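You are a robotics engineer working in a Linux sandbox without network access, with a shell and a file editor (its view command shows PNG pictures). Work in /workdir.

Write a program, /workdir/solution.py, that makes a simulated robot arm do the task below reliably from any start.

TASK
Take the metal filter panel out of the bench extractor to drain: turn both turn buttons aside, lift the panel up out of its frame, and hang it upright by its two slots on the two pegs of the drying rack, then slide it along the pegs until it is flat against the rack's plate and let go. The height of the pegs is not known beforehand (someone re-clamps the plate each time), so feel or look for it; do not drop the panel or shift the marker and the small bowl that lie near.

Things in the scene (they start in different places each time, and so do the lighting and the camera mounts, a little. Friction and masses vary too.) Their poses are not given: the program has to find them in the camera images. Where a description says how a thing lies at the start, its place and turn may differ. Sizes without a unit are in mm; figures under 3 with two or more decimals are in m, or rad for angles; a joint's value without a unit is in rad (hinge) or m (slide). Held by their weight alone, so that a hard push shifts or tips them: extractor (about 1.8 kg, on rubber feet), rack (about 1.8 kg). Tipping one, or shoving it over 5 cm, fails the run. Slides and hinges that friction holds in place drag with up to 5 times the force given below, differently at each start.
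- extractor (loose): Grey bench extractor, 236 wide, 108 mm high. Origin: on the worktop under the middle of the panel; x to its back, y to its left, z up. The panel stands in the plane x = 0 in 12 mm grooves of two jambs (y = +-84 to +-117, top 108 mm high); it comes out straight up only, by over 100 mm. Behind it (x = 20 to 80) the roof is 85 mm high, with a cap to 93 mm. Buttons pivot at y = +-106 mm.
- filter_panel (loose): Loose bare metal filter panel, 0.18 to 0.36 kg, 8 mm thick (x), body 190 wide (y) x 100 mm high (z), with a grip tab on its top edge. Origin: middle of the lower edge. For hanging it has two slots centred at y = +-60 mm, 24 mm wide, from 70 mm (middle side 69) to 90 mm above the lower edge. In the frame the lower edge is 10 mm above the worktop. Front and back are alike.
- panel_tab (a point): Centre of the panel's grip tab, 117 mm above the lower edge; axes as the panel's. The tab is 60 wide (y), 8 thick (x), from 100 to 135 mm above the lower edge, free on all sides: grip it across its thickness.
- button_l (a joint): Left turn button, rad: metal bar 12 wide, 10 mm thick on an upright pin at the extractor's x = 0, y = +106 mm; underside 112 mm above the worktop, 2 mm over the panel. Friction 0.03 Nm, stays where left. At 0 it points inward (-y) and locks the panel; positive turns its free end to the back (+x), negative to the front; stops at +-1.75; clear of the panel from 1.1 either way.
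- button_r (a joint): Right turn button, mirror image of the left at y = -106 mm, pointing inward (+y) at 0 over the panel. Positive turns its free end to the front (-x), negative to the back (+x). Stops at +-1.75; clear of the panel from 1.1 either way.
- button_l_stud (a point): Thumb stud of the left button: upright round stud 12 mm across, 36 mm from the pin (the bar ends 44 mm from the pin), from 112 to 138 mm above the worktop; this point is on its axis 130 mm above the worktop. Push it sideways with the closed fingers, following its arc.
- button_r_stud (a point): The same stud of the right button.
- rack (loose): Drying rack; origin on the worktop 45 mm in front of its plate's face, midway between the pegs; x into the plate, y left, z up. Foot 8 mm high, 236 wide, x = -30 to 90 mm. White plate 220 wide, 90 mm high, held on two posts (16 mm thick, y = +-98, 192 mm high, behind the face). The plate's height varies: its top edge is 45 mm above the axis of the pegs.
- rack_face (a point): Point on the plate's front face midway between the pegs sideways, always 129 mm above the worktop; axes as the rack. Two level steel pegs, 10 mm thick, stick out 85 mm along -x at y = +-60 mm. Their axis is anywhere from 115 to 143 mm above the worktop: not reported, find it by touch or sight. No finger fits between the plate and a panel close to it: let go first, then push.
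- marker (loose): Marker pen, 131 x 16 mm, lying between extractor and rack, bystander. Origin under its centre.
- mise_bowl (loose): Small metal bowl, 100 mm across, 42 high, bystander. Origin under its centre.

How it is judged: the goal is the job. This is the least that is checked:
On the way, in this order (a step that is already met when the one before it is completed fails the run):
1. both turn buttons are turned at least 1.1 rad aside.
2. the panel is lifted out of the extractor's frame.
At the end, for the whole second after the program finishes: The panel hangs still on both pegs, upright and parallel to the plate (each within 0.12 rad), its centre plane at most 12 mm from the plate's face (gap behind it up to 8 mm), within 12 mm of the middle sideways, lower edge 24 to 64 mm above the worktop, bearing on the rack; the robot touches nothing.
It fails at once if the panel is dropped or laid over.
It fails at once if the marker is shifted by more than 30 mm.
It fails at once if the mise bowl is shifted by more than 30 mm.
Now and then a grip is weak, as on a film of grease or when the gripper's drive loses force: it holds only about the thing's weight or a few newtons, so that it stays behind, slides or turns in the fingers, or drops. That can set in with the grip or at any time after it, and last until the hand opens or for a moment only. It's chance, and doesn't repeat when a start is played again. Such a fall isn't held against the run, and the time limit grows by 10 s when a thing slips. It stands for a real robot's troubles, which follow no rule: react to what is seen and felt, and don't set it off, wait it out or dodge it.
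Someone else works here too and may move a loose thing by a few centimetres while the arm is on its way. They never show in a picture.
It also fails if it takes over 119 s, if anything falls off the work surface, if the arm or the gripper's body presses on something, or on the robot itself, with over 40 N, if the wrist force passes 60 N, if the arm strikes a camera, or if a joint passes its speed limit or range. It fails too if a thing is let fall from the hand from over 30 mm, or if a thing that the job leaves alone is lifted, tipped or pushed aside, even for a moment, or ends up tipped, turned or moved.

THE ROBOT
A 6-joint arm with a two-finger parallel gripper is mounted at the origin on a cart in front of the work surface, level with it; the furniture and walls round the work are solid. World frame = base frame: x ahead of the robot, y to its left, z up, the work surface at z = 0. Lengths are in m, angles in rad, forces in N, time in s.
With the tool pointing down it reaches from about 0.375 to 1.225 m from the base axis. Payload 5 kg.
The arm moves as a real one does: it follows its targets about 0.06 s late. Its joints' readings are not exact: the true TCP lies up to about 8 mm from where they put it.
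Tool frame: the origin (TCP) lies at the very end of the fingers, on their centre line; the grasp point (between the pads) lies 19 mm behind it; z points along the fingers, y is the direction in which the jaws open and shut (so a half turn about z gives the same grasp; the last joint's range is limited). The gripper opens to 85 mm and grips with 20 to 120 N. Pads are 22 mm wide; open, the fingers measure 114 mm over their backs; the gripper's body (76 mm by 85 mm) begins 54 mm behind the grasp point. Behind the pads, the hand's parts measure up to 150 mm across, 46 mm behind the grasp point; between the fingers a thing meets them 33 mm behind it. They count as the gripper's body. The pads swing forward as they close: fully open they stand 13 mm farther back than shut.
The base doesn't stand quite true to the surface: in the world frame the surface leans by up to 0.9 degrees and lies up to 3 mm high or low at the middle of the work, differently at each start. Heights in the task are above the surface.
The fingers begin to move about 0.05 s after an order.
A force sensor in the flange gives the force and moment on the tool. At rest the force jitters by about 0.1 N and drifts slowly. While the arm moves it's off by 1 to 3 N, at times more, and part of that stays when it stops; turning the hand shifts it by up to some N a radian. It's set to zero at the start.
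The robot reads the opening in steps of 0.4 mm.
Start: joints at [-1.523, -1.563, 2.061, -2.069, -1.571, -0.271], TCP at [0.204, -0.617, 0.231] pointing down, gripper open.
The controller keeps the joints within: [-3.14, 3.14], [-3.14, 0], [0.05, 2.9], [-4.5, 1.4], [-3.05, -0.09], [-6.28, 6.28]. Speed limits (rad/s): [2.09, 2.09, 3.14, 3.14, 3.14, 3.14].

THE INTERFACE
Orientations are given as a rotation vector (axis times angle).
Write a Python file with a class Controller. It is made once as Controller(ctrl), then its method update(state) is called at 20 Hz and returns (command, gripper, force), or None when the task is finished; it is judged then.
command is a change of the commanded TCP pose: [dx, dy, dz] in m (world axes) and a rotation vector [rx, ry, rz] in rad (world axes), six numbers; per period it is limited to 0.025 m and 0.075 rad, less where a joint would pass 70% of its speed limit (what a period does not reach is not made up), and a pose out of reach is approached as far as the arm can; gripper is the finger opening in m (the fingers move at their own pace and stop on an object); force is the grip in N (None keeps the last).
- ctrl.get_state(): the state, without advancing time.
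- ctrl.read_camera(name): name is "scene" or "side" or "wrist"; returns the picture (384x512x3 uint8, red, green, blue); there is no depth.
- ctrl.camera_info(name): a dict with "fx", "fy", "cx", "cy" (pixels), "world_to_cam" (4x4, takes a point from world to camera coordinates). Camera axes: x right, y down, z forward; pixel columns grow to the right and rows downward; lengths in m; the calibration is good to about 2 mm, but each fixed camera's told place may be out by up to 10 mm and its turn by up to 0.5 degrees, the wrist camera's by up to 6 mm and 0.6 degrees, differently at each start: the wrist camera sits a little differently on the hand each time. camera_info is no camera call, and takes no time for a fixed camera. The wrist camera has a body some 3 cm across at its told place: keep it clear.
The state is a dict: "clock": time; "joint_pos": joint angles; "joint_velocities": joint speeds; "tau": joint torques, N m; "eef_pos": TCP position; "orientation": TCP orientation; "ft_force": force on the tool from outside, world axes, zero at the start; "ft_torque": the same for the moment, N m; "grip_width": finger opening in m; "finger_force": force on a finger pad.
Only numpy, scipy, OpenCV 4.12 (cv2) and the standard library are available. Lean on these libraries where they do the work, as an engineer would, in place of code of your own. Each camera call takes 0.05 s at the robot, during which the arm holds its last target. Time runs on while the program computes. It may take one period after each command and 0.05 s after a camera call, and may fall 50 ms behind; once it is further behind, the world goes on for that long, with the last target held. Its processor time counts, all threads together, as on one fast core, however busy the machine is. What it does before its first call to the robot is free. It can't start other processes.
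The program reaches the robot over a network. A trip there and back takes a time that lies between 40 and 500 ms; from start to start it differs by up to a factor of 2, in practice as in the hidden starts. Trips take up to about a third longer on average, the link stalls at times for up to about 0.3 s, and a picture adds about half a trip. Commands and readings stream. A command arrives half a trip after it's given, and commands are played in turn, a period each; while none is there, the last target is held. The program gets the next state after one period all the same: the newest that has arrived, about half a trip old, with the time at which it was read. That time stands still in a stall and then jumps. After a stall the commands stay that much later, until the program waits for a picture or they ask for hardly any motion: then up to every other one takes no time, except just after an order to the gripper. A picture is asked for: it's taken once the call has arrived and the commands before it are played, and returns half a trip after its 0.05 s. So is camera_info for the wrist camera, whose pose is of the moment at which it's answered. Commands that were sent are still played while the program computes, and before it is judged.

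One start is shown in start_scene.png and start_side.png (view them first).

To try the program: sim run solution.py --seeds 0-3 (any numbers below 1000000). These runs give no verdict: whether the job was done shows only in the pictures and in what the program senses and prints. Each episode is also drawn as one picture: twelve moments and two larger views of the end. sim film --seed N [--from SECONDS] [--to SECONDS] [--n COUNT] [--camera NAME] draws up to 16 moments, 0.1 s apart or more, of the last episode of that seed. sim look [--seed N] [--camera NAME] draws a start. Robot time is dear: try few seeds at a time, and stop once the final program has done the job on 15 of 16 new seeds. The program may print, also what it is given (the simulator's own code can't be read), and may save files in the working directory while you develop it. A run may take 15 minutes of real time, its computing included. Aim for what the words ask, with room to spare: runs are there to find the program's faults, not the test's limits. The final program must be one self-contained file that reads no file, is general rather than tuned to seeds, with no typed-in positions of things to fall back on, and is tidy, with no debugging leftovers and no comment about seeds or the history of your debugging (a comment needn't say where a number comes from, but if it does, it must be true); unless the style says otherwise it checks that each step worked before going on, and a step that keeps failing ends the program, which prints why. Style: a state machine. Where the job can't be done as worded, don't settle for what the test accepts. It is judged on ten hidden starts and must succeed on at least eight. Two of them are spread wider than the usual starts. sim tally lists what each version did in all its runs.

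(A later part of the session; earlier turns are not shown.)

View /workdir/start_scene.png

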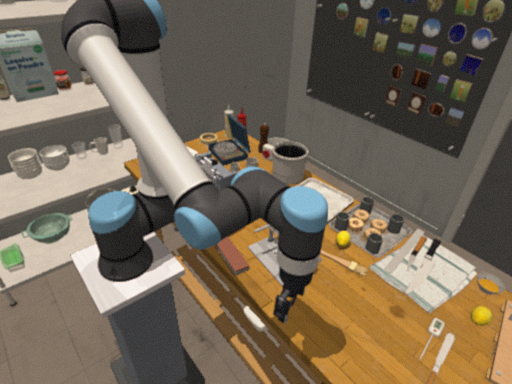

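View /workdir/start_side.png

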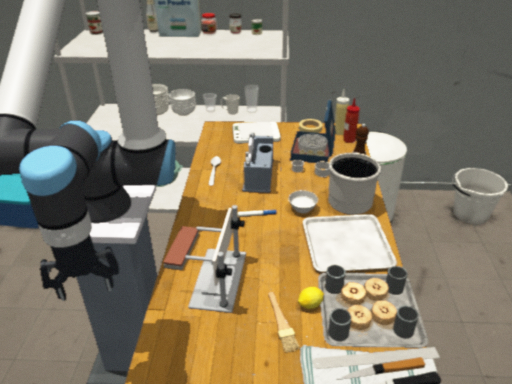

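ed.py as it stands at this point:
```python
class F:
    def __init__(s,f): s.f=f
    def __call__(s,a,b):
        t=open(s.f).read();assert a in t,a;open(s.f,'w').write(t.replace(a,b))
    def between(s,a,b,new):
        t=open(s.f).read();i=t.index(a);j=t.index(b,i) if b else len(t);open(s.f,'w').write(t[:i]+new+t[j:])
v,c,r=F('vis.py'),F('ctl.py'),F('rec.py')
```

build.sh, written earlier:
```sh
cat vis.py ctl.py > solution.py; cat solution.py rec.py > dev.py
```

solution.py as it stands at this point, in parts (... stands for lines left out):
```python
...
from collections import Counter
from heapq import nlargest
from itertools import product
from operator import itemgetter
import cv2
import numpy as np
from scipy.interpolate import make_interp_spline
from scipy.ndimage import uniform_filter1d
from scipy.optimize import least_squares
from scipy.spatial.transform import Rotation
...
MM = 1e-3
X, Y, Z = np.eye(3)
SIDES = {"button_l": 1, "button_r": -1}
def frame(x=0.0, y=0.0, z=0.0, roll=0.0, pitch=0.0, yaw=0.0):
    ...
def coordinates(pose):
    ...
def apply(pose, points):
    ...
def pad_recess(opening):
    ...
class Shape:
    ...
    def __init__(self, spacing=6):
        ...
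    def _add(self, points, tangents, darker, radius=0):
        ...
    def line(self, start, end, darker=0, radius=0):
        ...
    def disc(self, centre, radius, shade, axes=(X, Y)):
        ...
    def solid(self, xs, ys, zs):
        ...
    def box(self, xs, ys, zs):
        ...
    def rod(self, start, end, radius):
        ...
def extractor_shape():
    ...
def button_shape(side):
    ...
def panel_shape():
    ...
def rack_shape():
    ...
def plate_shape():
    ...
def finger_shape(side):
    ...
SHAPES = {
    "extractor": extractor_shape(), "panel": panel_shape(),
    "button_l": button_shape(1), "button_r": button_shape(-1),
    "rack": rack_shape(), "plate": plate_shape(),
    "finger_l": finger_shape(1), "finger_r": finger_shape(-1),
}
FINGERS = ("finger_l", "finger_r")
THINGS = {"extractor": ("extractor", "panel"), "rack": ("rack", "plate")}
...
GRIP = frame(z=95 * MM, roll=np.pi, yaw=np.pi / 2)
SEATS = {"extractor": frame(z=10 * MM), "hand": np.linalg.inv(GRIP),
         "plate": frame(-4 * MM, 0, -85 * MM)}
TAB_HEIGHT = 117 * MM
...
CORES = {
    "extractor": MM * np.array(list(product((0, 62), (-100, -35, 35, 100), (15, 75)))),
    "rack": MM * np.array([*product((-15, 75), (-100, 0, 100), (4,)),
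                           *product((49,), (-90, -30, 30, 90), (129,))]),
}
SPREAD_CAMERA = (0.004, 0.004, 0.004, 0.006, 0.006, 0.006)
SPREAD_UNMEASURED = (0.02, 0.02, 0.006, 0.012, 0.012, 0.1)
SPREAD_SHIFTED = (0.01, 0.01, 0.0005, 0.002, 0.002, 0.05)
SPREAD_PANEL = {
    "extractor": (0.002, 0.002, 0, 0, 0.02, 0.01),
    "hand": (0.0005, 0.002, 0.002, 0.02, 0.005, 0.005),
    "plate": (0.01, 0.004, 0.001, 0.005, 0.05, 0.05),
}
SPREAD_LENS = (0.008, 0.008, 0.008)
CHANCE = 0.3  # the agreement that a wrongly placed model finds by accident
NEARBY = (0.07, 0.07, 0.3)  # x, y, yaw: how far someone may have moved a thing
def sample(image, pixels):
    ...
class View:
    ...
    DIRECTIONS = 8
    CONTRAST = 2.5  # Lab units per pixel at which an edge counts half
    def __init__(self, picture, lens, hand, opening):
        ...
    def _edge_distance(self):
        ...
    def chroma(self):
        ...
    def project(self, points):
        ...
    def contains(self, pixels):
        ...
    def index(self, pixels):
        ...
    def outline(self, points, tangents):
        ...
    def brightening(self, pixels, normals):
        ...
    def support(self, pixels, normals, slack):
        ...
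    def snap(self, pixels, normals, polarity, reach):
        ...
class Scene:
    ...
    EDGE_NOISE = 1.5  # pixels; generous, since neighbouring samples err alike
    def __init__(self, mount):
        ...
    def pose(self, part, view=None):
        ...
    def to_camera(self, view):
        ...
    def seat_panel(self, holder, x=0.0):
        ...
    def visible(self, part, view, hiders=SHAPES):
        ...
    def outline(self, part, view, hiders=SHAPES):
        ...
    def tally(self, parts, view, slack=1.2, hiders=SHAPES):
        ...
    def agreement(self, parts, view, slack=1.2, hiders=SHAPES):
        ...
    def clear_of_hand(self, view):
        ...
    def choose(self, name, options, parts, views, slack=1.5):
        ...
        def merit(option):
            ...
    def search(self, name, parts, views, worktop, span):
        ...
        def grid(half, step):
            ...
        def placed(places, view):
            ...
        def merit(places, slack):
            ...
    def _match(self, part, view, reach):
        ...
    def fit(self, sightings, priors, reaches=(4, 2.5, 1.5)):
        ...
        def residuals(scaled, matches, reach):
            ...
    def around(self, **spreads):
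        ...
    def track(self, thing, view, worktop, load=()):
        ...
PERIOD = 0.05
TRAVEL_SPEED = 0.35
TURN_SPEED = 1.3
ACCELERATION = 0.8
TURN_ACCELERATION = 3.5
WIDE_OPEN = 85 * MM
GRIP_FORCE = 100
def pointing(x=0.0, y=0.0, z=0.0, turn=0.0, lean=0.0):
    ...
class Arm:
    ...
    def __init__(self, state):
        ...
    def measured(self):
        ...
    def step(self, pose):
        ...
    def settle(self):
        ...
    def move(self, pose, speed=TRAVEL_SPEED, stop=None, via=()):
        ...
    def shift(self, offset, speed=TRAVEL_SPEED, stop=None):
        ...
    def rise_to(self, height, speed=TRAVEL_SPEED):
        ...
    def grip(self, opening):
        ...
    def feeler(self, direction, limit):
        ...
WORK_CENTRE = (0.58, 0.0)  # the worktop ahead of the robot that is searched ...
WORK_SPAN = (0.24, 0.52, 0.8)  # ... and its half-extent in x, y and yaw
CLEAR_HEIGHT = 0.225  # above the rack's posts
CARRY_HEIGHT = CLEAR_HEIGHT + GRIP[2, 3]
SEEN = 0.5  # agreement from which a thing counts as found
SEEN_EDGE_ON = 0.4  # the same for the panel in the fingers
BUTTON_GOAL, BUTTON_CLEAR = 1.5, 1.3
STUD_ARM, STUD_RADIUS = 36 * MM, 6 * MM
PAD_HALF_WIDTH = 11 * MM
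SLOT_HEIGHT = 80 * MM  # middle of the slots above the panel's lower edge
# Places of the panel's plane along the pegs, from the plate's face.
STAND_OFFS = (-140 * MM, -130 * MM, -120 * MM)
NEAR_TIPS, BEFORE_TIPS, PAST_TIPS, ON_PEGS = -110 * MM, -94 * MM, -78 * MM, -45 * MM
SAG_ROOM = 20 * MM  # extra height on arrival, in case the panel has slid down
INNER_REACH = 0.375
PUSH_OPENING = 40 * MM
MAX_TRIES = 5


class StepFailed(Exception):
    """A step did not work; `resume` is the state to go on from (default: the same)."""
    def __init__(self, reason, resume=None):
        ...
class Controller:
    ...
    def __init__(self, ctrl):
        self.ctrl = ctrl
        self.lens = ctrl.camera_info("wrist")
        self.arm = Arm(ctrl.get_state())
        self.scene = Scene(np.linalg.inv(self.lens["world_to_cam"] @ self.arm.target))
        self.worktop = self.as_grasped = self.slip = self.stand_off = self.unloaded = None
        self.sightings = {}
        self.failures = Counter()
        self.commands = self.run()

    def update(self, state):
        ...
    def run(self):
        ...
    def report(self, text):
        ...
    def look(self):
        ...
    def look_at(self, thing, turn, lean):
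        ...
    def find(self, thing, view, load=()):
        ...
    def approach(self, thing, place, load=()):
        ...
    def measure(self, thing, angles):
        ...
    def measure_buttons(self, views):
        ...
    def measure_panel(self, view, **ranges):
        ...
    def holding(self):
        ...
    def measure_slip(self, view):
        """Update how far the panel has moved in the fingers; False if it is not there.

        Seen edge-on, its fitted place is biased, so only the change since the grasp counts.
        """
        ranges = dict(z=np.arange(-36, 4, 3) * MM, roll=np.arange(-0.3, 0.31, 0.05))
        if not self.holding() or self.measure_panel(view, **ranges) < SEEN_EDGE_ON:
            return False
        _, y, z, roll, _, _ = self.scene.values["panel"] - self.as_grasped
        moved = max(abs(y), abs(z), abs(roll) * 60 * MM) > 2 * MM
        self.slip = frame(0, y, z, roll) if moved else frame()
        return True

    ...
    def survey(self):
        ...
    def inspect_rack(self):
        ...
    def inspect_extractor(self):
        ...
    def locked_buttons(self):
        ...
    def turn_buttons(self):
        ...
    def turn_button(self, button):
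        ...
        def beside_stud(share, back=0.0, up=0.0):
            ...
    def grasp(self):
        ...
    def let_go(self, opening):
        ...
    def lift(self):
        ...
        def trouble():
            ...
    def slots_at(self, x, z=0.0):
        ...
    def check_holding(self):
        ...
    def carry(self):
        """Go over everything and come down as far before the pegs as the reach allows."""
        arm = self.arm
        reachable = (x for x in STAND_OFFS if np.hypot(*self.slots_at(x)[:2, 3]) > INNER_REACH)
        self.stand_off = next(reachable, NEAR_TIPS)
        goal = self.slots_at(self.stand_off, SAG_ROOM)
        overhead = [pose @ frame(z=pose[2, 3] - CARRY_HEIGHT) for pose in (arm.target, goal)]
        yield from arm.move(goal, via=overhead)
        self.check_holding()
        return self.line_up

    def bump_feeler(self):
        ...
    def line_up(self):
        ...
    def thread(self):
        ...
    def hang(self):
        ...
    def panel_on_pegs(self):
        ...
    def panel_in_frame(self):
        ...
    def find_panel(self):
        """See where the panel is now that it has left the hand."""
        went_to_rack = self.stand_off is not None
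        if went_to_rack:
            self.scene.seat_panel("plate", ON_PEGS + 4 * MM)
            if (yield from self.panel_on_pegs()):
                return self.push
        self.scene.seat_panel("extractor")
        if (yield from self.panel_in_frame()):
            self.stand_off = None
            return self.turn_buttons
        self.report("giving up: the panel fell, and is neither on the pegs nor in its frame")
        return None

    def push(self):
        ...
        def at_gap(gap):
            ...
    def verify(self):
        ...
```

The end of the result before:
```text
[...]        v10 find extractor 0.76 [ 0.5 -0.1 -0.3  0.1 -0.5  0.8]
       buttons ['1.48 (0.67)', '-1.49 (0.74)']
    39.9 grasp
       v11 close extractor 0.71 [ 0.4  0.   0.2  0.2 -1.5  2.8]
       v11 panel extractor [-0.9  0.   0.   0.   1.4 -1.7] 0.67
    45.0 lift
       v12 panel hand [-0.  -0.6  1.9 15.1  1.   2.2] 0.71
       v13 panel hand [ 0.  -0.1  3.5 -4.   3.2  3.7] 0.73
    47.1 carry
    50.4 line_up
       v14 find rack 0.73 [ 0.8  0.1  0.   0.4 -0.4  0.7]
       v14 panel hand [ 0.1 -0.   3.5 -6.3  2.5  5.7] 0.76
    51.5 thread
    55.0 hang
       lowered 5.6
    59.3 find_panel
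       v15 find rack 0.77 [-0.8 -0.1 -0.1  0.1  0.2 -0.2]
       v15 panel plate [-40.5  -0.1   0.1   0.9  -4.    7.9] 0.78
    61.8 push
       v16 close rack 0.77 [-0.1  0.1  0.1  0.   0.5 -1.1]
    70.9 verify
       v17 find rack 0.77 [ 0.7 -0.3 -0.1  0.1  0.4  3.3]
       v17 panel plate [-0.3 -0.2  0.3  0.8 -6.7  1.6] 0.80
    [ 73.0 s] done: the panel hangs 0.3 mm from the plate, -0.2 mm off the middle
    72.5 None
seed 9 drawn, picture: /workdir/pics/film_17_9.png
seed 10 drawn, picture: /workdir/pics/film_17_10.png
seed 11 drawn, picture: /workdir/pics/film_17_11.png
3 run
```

```bash
cd /workdir; python3 - <<'E'
from ed import *
c('INNER_REACH = 0.375','INNER_REACH = 0.34')
c('max(abs(y), abs(z), abs(roll)','max(abs(y), -z, abs(roll)')
c('''        self.worktop = self.as_grasped = self.slip = self.stand_off = self.unloaded = None
''','''        self.worktop = None  # its colour
        self.as_grasped = None  # the panel's fitted place in the fingers before lifting
        self.slip = frame()  # how it has moved in them since
        self.went_to_rack = False
        self.unloaded = None  # test for the panel's weight having left the hand
''')
c('''        self.stand_off = next(reachable, NEAR_TIPS)
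        goal = self.slots_at(self.stand_off, SAG_ROOM)
''','''        goal = self.slots_at(next(reachable, NEAR_TIPS), SAG_ROOM)
        self.went_to_rack = True
''')
c('''        went_to_rack = self.stand_off is not None
        if went_to_rack:''','''        if self.went_to_rack:''')
c('self.stand_off = None','self.went_to_rack = False')
E
sh build.sh; python3 -m pyflakes solution.py; awk 'length>100' solution.py; cat solution.py | sed -n '270,$p'
```

```text
            raise StepFailed(f"the panel is not flat on the plate (gap {-x / MM:.0f} mm)", self.push)
        maps = []
        for index in range(bins):
            empty = np.ones(edges.shape, np.uint8)
            empty[edges] = abs((direction - index + bins / 2) % bins - bins / 2) > 0.9
            maps.append(cv2.distanceTransform(empty, cv2.DIST_L2, 3))
        return np.array(maps)

    def chroma(self):
        return self.rgb / (self.rgb.sum(axis=2, keepdims=True) + 1e-3)

    def project(self, points):
        return points[..., :2] / np.maximum(points[..., 2:], 0.01) * self.focal + self.centre

    def contains(self, pixels):
        return np.all((pixels > 3) & (pixels < self.size - 4), axis=-1)

    def index(self, pixels):
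        nearest = np.clip(pixels + 0.5, 0, self.size - 1).astype(int)
        return nearest[..., 1], nearest[..., 0]

    def outline(self, points, tangents):
        """Pixels and unit normals of edge samples given in camera coordinates."""
        pixels = self.project(points)
        along = self.project(points + MM * tangents) - pixels
        normals = along[..., ::-1] * (1, -1)
        return pixels, normals / (np.linalg.norm(normals, axis=-1, keepdims=True) + 1e-9)

    def brightening(self, pixels, normals):
        at = (*self.index(pixels), 0)
        return self.dx[at] * normals[:, 0] + self.dy[at] * normals[:, 1]

    def support(self, pixels, normals, slack):
        """Per edge sample: nearness (0 to 1) of a like edge, and whether it is in view."""
        turn = np.arctan2(normals[..., 1], normals[..., 0])
        bins = np.rint(turn * self.DIRECTIONS / np.pi).astype(int) % self.DIRECTIONS
        distance = self.edge_distance[(bins, *self.index(pixels))]
        inside = self.contains(pixels)
        return inside * np.exp(-0.5 * (distance / slack)**2), inside

    def snap(self, pixels, normals, polarity, reach):
        """Move each pixel along its normal to the best edge nearby; also gives weights."""
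        step = 0.5
        offsets = np.arange(-reach - step, reach + 1.5 * step, step)
        path = pixels[:, None] + offsets[:, None] * normals[:, None]
        slope = (sample(self.dx, path) * normals[:, :1, None]
                 + sample(self.dy, path) * normals[:, 1:, None])
        size = np.linalg.norm(slope, axis=2)
        before, here, after = size[:, :-2], size[:, 1:-1], size[:, 2:]
        peak = (here > before) & (here >= after) & (here > 0.4 * self.CONTRAST)
        peak &= slope[:, 1:-1, 0] * polarity[:, None] <= 0
        weight = peak * here / (here + self.CONTRAST)
        best = np.argmax(weight * np.exp(-(offsets[1:-1] / reach)**2), axis=1)
        pick = np.arange(len(best)), best
        curve = np.maximum(2 * here - before - after, 1e-6)
        shift = offsets[best + 1] + step * np.clip(((after - before) / curve)[pick] / 2, -1, 1)
        return pixels + shift[:, None] * normals, weight[pick]


class Scene:
    """What is believed about the things, and the means to correct it from pictures.

    `values` holds pose coordinates for "camera" (its error on the hand), "extractor",
    "rack" and "panel" (its tab's offset from the seat on its holder), the errors of the
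    "lens" (scale and centre), the height of "plate" and the angles of the buttons.
    """

    EDGE_NOISE = 1.5  # pixels; generous, since neighbouring samples err alike

    def __init__(self, mount):
        self.mount = mount
        self.holder = "extractor"
        self.values = {
            "camera": np.zeros(6), "extractor": np.zeros(6), "rack": np.zeros(6),
            "panel": np.zeros(6), "lens": np.zeros(3), "plate": np.array([129 * MM]),
            "button_l": np.zeros(1), "button_r": np.zeros(1),
        }

    def pose(self, part, view=None):
        """World pose of a part; those that go with the hand need the view."""
        if part == "hand":
            return view.hand
        if part in FINGERS:
            side = 1 if part == "finger_l" else -1
            return view.hand @ frame(0, side * view.opening / 2, -pad_recess(view.opening))
        value = self.values[part]
        if part == "camera":
            return view.hand @ self.mount @ frame(*value)
        if part == "panel":
            seat = self.pose(self.holder, view) @ SEATS[self.holder]
            return seat @ frame(z=TAB_HEIGHT) @ frame(*value) @ frame(z=-TAB_HEIGHT)
        if part == "plate":
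            return self.pose("rack") @ frame(45 * MM, 0, value[0])
        if part in SIDES:
            return self.pose("extractor") @ frame(y=SIDES[part] * 106 * MM, yaw=value[0])
        return frame(*value)

    def to_camera(self, view):
        """World to camera coordinates, with the lens errors folded in."""
        scale, right, down = self.values["lens"]
        lens = np.diag([1 + scale, 1 + scale, 1, 1])
        lens[:2, 2] = right, down
        return lens @ np.linalg.inv(self.pose("camera", view))

    def seat_panel(self, holder, x=0.0):
        self.holder = holder
        self.values["panel"] = np.array([x, 0, 0, 0, 0, 0])

    def visible(self, part, view, hiders=SHAPES):
        """Points, tangents and darker sides of the part's samples that nothing hides."""
        shape, pose = SHAPES[part], self.pose(part, view)
        eye = self.pose("camera", view)[:3, 3]
        across = np.cross(shape.tangents, shape.points - apply(np.linalg.inv(pose), eye))
        across /= np.linalg.norm(across, axis=1, keepdims=True)
        points = shape.points + shape.radii[:, None] * across
        seen = np.ones(len(points), bool)
        for other in () if part in FINGERS else hiders:
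            into = np.linalg.inv(self.pose(other, view))
            starts = apply(into @ pose, points)
            corners = SHAPES[other].boxes + 0.5 * MM * np.array([[1], [-1]])
            hits = (corners[:, :, None] - starts) / (apply(into, eye) - starts + 1e-12)
            enter, leave = hits.min(axis=1).max(axis=2), hits.max(axis=1).min(axis=2)
            seen &= ~np.any(np.maximum(enter, 0) < np.minimum(leave, 1), axis=0)
        return points[seen], shape.tangents[seen], shape.darker[seen]

    def outline(self, part, view, hiders=SHAPES):
        """Visible samples, their pixels and normals, and +-1 if darker along the normal."""
        points, tangents, darker = self.visible(part, view, hiders)
        pose = self.to_camera(view) @ self.pose(part, view)
        pixels, normals = view.outline(apply(pose, points), tangents @ pose[:3, :3].T)
        dark_side = view.project(apply(pose, points + MM * darker)) - pixels
        return points, pixels, normals, np.sign(np.sum(dark_side * normals, axis=1))

    def tally(self, parts, view, slack=1.2, hiders=SHAPES):
        """How many of the parts' visible edge samples the picture bears out, of how many."""
        found = total = 0
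        for part in parts:
            _, pixels, normals, polarity = self.outline(part, view, hiders)
            near, inside = view.support(pixels, normals, slack)
            near *= view.brightening(pixels, normals) * polarity <= -0.3 * abs(polarity)
            found, total = found + near.sum(), total + inside.sum()
        return found, total

    def agreement(self, parts, view, slack=1.2, hiders=SHAPES):
        found, total = self.tally(parts, view, slack, hiders)
        return found / max(total, 20)

    def clear_of_hand(self, view):
        """Mask of the pixels that the hand does not cover."""
        mask = np.ones(view.size[::-1], np.uint8)
        for finger in FINGERS:
            pose = self.to_camera(view) @ self.pose(finger, view)
            for box in SHAPES[finger].boxes:
                corners = view.project(apply(pose, np.array(list(product(*box.T)))))
                cv2.fillConvexPoly(mask, cv2.convexHull(corners.astype(np.int32)), 0)
        return mask > 0

    def choose(self, name, options, parts, views, slack=1.5):
        """Set a value to the option with which the parts agree best with the pictures."""
        def merit(option):
            self.values[name] = np.atleast_1d(option).copy()
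            return sum(self.agreement(parts, view, slack, (*parts, *FINGERS)) for view in views)
        merit(max(options, key=merit))

    def search(self, name, parts, views, worktop, span):
        """Find a thing's x, y and yaw within +-span of the belief, coarse to fine."""
        def grid(half, step):
            axes = [s * np.arange(-round(h / s), round(h / s) + 1) for h, s in zip(half, step)]
            return np.stack(np.meshgrid(*axes), axis=-1).reshape(-1, 3)

        def placed(places, view):
            """Transposed rotations and origins of the thing in camera coordinates."""
            poses = np.tile(self.values[name], (len(places), 1))
            poses[:, planar] = places
            camera = self.to_camera(view)
            turns = camera[:3, :3] @ Rotation.from_euler("xyz", poses[:, 3:]).as_matrix()
            return turns.transpose(0, 2, 1), apply(camera, poses[:, :3])[:, None]

        def merit(places, slack):
            self.values[name][planar] = np.median(places, axis=0)
            into = np.linalg.inv(self.pose(name))
            evidence = 0
            for view, clear in zip(views, clears):
                turns, origins = placed(places, view)
                for part in parts:
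                    points, tangents, _ = self.visible(part, view, (*parts, *FINGERS))
                    local = into @ self.pose(part)
                    every = slice(None, None, round(slack))
                    pixels, normals = view.outline(apply(local, points[every]) @ turns + origins,
                                                   tangents[every] @ local[:3, :3].T @ turns)
                    near, inside = view.support(pixels, normals, slack)
                    counted = inside & clear[view.index(pixels)]
                    evidence += np.sum(counted * (near - CHANCE), axis=1)
            return evidence

        clears = [self.clear_of_hand(view) for view in views]
        planar = [0, 1, 5]
        step = np.minimum(np.divide(span, (10, 10, 4)), (10 * MM, 10 * MM, 0.1))
        places = self.values[name][planar] + grid(span, step)
        misses = sights = 0
        for view in views:
            bare = np.linalg.norm(view.chroma() - worktop, axis=2) < 0.07
            turns, origins = placed(places, view)
            pixels = view.project(CORES[name] @ turns + origins)
            inside = view.contains(pixels)
            misses += np.sum(inside & bare[view.index(pixels)], axis=1)
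            sights += np.sum(inside, axis=1)
        places = places[(misses <= 1 + sights / 12) & (sights >= len(CORES[name]) / 4)]
        if not len(places):
            return

        # What hides what changes slowly with place, so it is worked out once per cell.
        cells = np.unique(np.floor(places[:, :2] / (10 * step[:2])), axis=0, return_inverse=True)[1]
        leaders = []
        for cell in np.unique(cells):
            members = places[cells.ravel() == cell]
            leaders += zip(merit(members, 4), members)
        for keep, shrink, slack in ((20, 3, 2.6), (5, 8, 1.2)):
            best = np.array([place for _, place in nlargest(keep, leaders, key=itemgetter(0))])
            options = best[:, None] + grid(2 * step / shrink, step / shrink)
            merits = merit(options.reshape(-1, 3), slack).reshape(len(best), -1)
            leaders = [(row.max(), group[row.argmax()]) for row, group in zip(merits, options)]
        self.values[name][planar] = max(leaders, key=itemgetter(0))[1]

    def _match(self, part, view, reach):
        points, pixels, normals, polarity = self.outline(part, view)
        if not len(points):
            return part, points, pixels, normals
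        targets, weights = view.snap(pixels, normals, polarity, reach)
        keep = view.contains(pixels) & (weights > 0)
        return part, points[keep], targets[keep], (normals * weights[:, None])[keep]

    def fit(self, sightings, priors, reaches=(4, 2.5, 1.5)):
        """Refine values by robust least squares on the distances to picture edges.

        sightings: pairs of a view and the parts to match in it.
        priors: value name -> (mean, spread); coordinates with no spread are held.
        """
        names = list(priors)
        mean, spread = (np.hstack([priors[name][i] for name in names]) for i in (0, 1))
        packed = np.hstack([self.values[name] for name in names])
        cuts = np.cumsum([len(self.values[name]) for name in names])[:-1]
        free = spread > 0

        def residuals(scaled, matches, reach):
            packed[free] = mean[free] + scaled * spread[free]
            self.values.update(zip(names, np.split(packed.copy(), cuts)))
            errors = []
            for view, parts in matches:
                camera = self.to_camera(view)
                for part, points, targets, normals in parts:
                    pixels = view.project(apply(camera @ self.pose(part, view), points))
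                    errors.append(np.sum((pixels - targets) * normals, axis=1))
            errors = np.concatenate(errors)
            softened = errors / (1 + (3 * errors / reach)**2)**0.25
            return np.r_[softened / self.EDGE_NOISE, scaled]

        scaled = (packed - mean)[free] / spread[free]
        for reach in reaches:
            matches = [(view, [self._match(part, view, reach) for part in parts])
                       for view, parts in sightings]
            start = scaled
            scaled = start + least_squares(lambda d: residuals(start + d, matches, reach),
                                           np.zeros(len(start)), max_nfev=4).x
            residuals(scaled, matches, reach)

    def around(self, **spreads):
        """Priors for fit() that are centred on the present belief."""
        return {name: (self.values[name].copy(), spread) for name, spread in spreads.items()}

    def track(self, thing, view, worktop, load=()):
        """Find a measured thing and its load again, even if moved; returns the agreement."""
        parts = THINGS[thing] + load
        results = []
        for moved in (False, True):
            if moved:
                self.search(thing, parts, [view], worktop, NEARBY)
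            self.fit([(view, parts)], self.around(**{thing: SPREAD_SHIFTED}))
            found, total = self.tally(parts, view)
            evidence = (found - CHANCE * total) * (0.9 if moved else 1)
            results.append((evidence, self.values[thing].copy()))
        self.values[thing] = max(results, key=itemgetter(0))[1]
        return self.agreement(parts, view)


# ---------------------------------------------------------------- motion

PERIOD = 0.05
TRAVEL_SPEED = 0.35
TURN_SPEED = 1.3
ACCELERATION = 0.8
TURN_ACCELERATION = 3.5
WIDE_OPEN = 85 * MM
GRIP_FORCE = 100


def pointing(x=0.0, y=0.0, z=0.0, turn=0.0, lean=0.0):
    """Hand pose with the fingers down and the camera looking along +x, then leant
    forward and turned about the vertical."""
    return frame(x, y, z, np.pi, lean, turn - np.pi)
< truncated lines 301-472 >
... thing, place, load=()):
        """Go to place(), which depends on where the thing is, until a look confirms it.

        A close view shows only part of the thing, so a move is measured from farther off.
        """
        arm, scene, opening = self.arm, self.scene, self.arm.opening
        for _ in range(MAX_TRIES):
            arm.opening = opening
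            yield from arm.move(place())
            yield from arm.grip(opening)
            view = yield from self.look()
            expected = scene.values[thing].copy()
            agreement = scene.track(thing, view, self.worktop, load)
            if agreement >= SEEN and np.linalg.norm((place() - arm.target)[:3, 3]) < 3 * MM:
                return view
            self.report(f"the {thing} is not where it was")
            scene.values[thing] = expected
            self.find(thing, (yield from self.look_at(thing, 0, 0.3)), load)
        raise StepFailed(f"cannot confirm the place of the {thing} from close by")

    def measure(self, thing, angles):
        """Fit a thing's whole pose, and the camera's errors, to views from several sides."""
        scene, parts, views = self.scene, THINGS[thing], []
        for turn, lean in angles:
            views.append((yield from self.look_at(thing, turn, lean)))
        scene.search(thing, parts, views, self.worktop, NEARBY)
        if thing == "rack":
            scene.choose("plate", np.arange(109, 150, 2) * MM, ["plate"], views, slack=3)
        self.sightings[thing] = [(view, parts + FINGERS) for view in views]
        priors = scene.around(plate=0.015, **dict.fromkeys(self.sightings, SPREAD_UNMEASURED))
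        priors.update(camera=(np.zeros(6), SPREAD_CAMERA), lens=(np.zeros(3), SPREAD_LENS),
                      panel=(np.zeros(6), SPREAD_PANEL["extractor"]))
        scene.fit(self.sightings[thing], priors, reaches=(8, 6, 4))
        scene.fit(sum(self.sightings.values(), []), priors)
        fitted = scene.values[thing].copy()
        for view in views:
            agreement = scene.track(thing, view, self.worktop)
            if agreement < SEEN or np.linalg.norm((scene.values[thing] - fitted)[:2]) > 5 * MM:
                self.sightings.clear()
                raise StepFailed(f"the pictures of the {thing} disagree", self.survey)
            scene.values[thing] = fitted.copy()
        return views

    def measure_buttons(self, views):
        for button in SIDES:
            self.scene.choose(button, np.arange(-1.75, 1.76, 0.05), [button], views)
        self.scene.fit([(view, SIDES) for view in views],
                       self.scene.around(**dict.fromkeys(SIDES, 0.1)), reaches=(2,))

    def measure_panel(self, view, **ranges):
        """Find the panel on its holder, trying the ranges first; returns the agreement."""
        scene = self.scene
        if ranges:
            options = [coordinates(frame(**dict(zip(ranges, option))))
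                       for option in product(*ranges.values())]
            scene.choose("panel", [scene.values["panel"], *options], ["panel"], [view], slack=2)
        scene.fit([(view, ["panel"])], scene.around(panel=SPREAD_PANEL[scene.holder]))
        return scene.agreement(["panel"], view)

    def holding(self):
        return 5 * MM < self.arm.state["grip_width"] < 12 * MM

    def measure_slip(self, view):
        """Update how far the panel has moved in the fingers; False if it is not there.

        Seen edge-on, its fitted place is biased, so only the change since the grasp counts.
        """
        ranges = dict(z=np.arange(-36, 4, 3) * MM, roll=np.arange(-0.3, 0.31, 0.05))
        if not self.holding() or self.measure_panel(view, **ranges) < SEEN_EDGE_ON:
            return False
        _, y, z, roll, _, _ = self.scene.values["panel"] - self.as_grasped
        moved = max(abs(y), -z, abs(roll) * 60 * MM) > 2 * MM
        self.slip = frame(0, y, z, roll) if moved else frame()
        return True

    # ---- states

    def survey(self):
        scene = self.scene = Scene(self.scene.mount)
        views = []
        yield from self.arm.rise_to(0.3)
        for y in (-0.17, 0.17):
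            yield from self.arm.move(pointing(0.5, y, 0.42, lean=0.1))
            views.append((yield from self.look()))
        self.worktop = np.median([view.chroma()[:200] for view in views], axis=(0, 1, 2))
        offsets = product(range(-9, 10), range(-9, 10), range(-6, 7, 3), (0,), (0,), (0,))
        scene.choose("camera", MM * np.array(list(offsets)), FINGERS, views[:1], slack=2)
        scene.fit([(view, FINGERS) for view in views], {"camera": (np.zeros(6), SPREAD_CAMERA)})
        for thing, parts in THINGS.items():
            scene.values[thing][:2] = WORK_CENTRE
            scene.search(thing, parts, views, self.worktop, WORK_SPAN)
            if max(scene.agreement(parts, view, 2.5, parts + FINGERS) for view in views) < SEEN:
                raise StepFailed(f"cannot find the {thing}")
        return self.inspect_rack

    def inspect_rack(self):
        yield from self.measure("rack", [(0.5, 0.3), (-0.5, 0.3), (-np.pi / 2, 0)])
        self.report(f"the pegs are {self.scene.values['plate'][0] / MM:.1f} mm high")
        return self.inspect_extractor

    def inspect_extractor(self):
        views = yield from self.measure("extractor", [(-np.pi / 2, 0), (-0.5, 0.3), (0.5, 0.3)])
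        self.measure_buttons(views)
        return self.turn_buttons

    def locked_buttons(self):
        return [button for button in SIDES if abs(self.scene.values[button][0]) < BUTTON_CLEAR]

    def turn_buttons(self):
        for button in self.locked_buttons():
            yield from self.turn_button(button)
        view = yield from self.look_at("extractor", -1.0, 0.1)
        self.find("extractor", view)
        self.measure_buttons([view])
        if self.locked_buttons():
            raise StepFailed(f"not clear of the panel: {', '.join(self.locked_buttons())}")
        return self.grasp

    def turn_button(self, button):
        """Sweep the stud to the back with the side of the closed fingers."""
        arm, side = self.arm, SIDES[button]
        start = self.scene.values[button][0]
        sweep = side * BUTTON_GOAL - start
        gap, above = 8 * MM, 35 * MM

        def beside_stud(share, back=0.0, up=0.0):
            pin = frame(y=side * 106 * MM, yaw=start + share * sweep)
            return self.scene.pose("extractor") @ pin @ pointing(
                -STUD_RADIUS - PAD_HALF_WIDTH - back, -side * STUD_ARM, 127 * MM + up)

        arm.opening = 0
        yield from self.approach("extractor", lambda: beside_stud(0, gap, above))
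        yield from arm.move(beside_stud(0, gap, above / 2), 0.1)
        if (yield from arm.move(beside_stud(0, gap), 0.03, arm.feeler(Z, 8))):
            arc = [beside_stud(share) for share in np.arange(0, 1, 0.05)]
            yield from arm.move(beside_stud(1), 0.033, via=arc)
            yield from arm.shift(4 * MM * arm.target[:3, 0], 0.05)
        yield from arm.shift(above * Z)

    def grasp(self):
        arm, scene = self.arm, self.scene
        above = 50 * MM
        arm.opening = 30 * MM
        view = yield from self.approach(
            "extractor", lambda: scene.pose("panel") @ frame(z=above) @ GRIP)
        self.measure_panel(view)
        offset = scene.values["panel"]
        grip = scene.pose("extractor") @ SEATS["extractor"] @ frame(0, offset[1]) @ GRIP
        yield from arm.move(grip @ frame(z=-above))
        if (yield from arm.move(grip, 0.06, arm.feeler(Z, 8))):
            yield from arm.settle()
            yield from arm.grip(0)
            if self.holding():
                scene.seat_panel("hand")
                return self.lift
        yield from self.let_go(30 * MM)
        raise StepFailed("the fingers did not close on the tab")

    def let_go(self, opening):
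        yield from self.arm.grip(opening)
        yield from self.arm.move(self.arm.target @ frame(z=-55 * MM), 0.12)

    def lift(self):
        """Raise the panel and check the grip while the grooves can still take it back."""
        arm, scene = self.arm, self.scene
        self.measure_panel((yield from self.look()))
        self.as_grasped = scene.values["panel"].copy()
        seated = arm.target[2, 3]
        up = scene.pose("extractor")[:3, 2]
        caught = arm.feeler(-up, 12)

        def trouble():
            return caught() or arm.state["finger_force"] < GRIP_FORCE / 2

        raised = ((yield from arm.shift(8 * MM * up, 0.03, trouble))
                  and (yield from arm.shift(62 * MM * up, 0.12, trouble)))
        seen = self.measure_slip((yield from self.look()))
        sag = -self.slip[2, 3] if seen else 0
        if raised and seen and sag < 4 * MM and not trouble():
            return self.carry

        reason = "the panel caught in its frame" if caught() else "the grip gave way"
        if self.holding():
            clearance = max(arm.target[2, 3] - seated - sag, 0)
            unsure = min(8 * MM if seen else 40 * MM, clearance)
            yield from arm.shift((unsure - clearance) * up, 0.08)
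            yield from arm.settle()
            yield from arm.shift(-unsure * up, 0.004, arm.feeler(up, 1.5))
        yield from self.let_go(30 * MM)
        raise StepFailed(reason, self.find_panel)

    def slots_at(self, x, z=0.0):
        """Hand pose that holds the slots on the pegs' axes, x from the plate and z above."""
        in_hand = (SEATS["hand"] @ frame(z=TAB_HEIGHT) @ self.slip
                   @ frame(z=SLOT_HEIGHT - TAB_HEIGHT))
        return self.scene.pose("plate") @ frame(x, 0, z) @ np.linalg.inv(in_hand)

    def check_holding(self):
        if not self.holding():
            raise StepFailed("the panel slid out of the fingers", self.find_panel)

    def carry(self):
        """Go over everything and come down as far before the pegs as the reach allows."""
        arm = self.arm
        reachable = (x for x in STAND_OFFS if np.hypot(*self.slots_at(x)[:2, 3]) > INNER_REACH)
        goal = self.slots_at(next(reachable, NEAR_TIPS), SAG_ROOM)
        self.went_to_rack = True
        overhead = [pose @ frame(z=pose[2, 3] - CARRY_HEIGHT) for pose in (arm.target, goal)]
        yield from arm.move(goal, via=overhead)
        self.check_holding()
        return self.line_up

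    def bump_feeler(self):
        return self.arm.feeler(-self.scene.pose("plate")[:3, 0], 3.5)

    def line_up(self):
        """Just short of the pegs, look at the rack and at the panel in the fingers."""
        arm = self.arm
        if not (yield from arm.move(self.slots_at(NEAR_TIPS, SAG_ROOM), 0.05, self.bump_feeler())):
            yield from arm.shift(-20 * MM * self.scene.pose("plate")[:3, 0])
        view = yield from self.look()
        self.check_holding()
        try:
            self.find("rack", view)
        except StepFailed:
            yield from arm.rise_to(CARRY_HEIGHT)
            self.find("rack", (yield from self.look()))
            raise StepFailed("the rack could only be made out from above", self.carry)
        if not self.measure_slip(view):
            self.report("cannot see the panel well; going by its last known place")
        return self.thread

    def thread(self):
        """Pass the slots over the pegs; after repeated misses, try higher and lower."""
        arm = self.arm
        self.unloaded = arm.feeler(Z, 1.5)
        blocked = self.bump_feeler()
        nudge = (0, 0, 4 * MM, -4 * MM, 8 * MM)[self.failures["thread"]]
        yield from arm.move(self.slots_at(BEFORE_TIPS, nudge), 0.07,
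                            via=[self.slots_at(BEFORE_TIPS - 6 * MM, nudge)])
        if ((yield from arm.move(self.slots_at(PAST_TIPS, nudge), 0.015, blocked))
                and (yield from arm.move(self.slots_at(ON_PEGS, nudge), 0.04, blocked))):
            return self.hang
        yield from arm.move(self.slots_at(NEAR_TIPS, nudge), 0.04)
        raise StepFailed("the pegs missed the slots", self.line_up)

    def hang(self):
        """Lower the panel until the pegs take its weight, and only then let go."""
        arm = self.arm
        yield from arm.settle()
        if (yield from arm.shift(-13 * MM * Z, 0.0025, self.unloaded)):
            yield from arm.move(self.slots_at(NEAR_TIPS, -12 * MM), 0.04)
            raise StepFailed("the panel does not bear on the pegs", self.line_up)
        yield from arm.move(arm.measured())
        yield from self.let_go(22 * MM)
        return self.find_panel

    def panel_on_pegs(self):
        view = yield from self.look_at("rack", 0, 0.3)
        self.find("rack", view)
        return self.measure_panel(view, x=np.arange(-78, 3, 3) * MM,
                                  y=np.arange(-6, 7, 3) * MM) >= SEEN

    def panel_in_frame(self):
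        view = yield from self.look_at("extractor", 0, 0.3)
        self.scene.track("extractor", view, self.worktop)
        return self.measure_panel(view) >= SEEN

    def find_panel(self):
        """See where the panel is now that it has left the hand."""
        if self.went_to_rack:
            self.scene.seat_panel("plate", ON_PEGS + 4 * MM)
            if (yield from self.panel_on_pegs()):
                return self.push
        self.scene.seat_panel("extractor")
        if (yield from self.panel_in_frame()):
            self.went_to_rack = False
            return self.turn_buttons
        self.report("giving up: the panel fell, and is neither on the pegs nor in its frame")
        return None

    def push(self):
        """Slide the panel home with both finger tips, just below where it bears."""
        arm, scene = self.arm, self.scene

        def at_gap(gap):
            touch = pointing(-8 * MM - gap, 0, -2 * MM, lean=0.3)
            return scene.pose("plate") @ touch @ frame(PAD_HALF_WIDTH, 0, pad_recess(PUSH_OPENING))

        gap = -scene.values["panel"][0]
        arm.opening = PUSH_OPENING
        yield from self.approach("rack", lambda: frame(z=70 * MM) @ at_gap(gap + 20 * MM),
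                                 load=("panel",))
        yield from arm.move(at_gap(gap + 10 * MM), 0.1)
        yield from arm.settle()
        outward = -scene.pose("plate")[:3, 0]
        if (yield from arm.move(at_gap(5 * MM), 0.025, arm.feeler(outward, 7))):
            yield from arm.move(at_gap(3 * MM), 0.003)
            yield from arm.move(at_gap(-3 * MM), 0.003, arm.feeler(outward, 2))
        yield from arm.shift(15 * MM * outward, 0.05)
        scene.seat_panel("plate")
        return self.verify

    def verify(self):
        if not (yield from self.panel_on_pegs()):
            raise StepFailed("the panel is not on the pegs")
        x, y, _, *angles = self.scene.values["panel"]
        if -x > 4 * MM or np.abs(angles).max() > 0.06:
            raise StepFailed(f"the panel is not flat on the plate (gap {-x / MM:.0f} mm)", self.push)
        self.report(f"done: the panel hangs {-x / MM:.1f} mm from the plate, "
                    f"{y / MM:.1f} mm off the middle")
        return None
```

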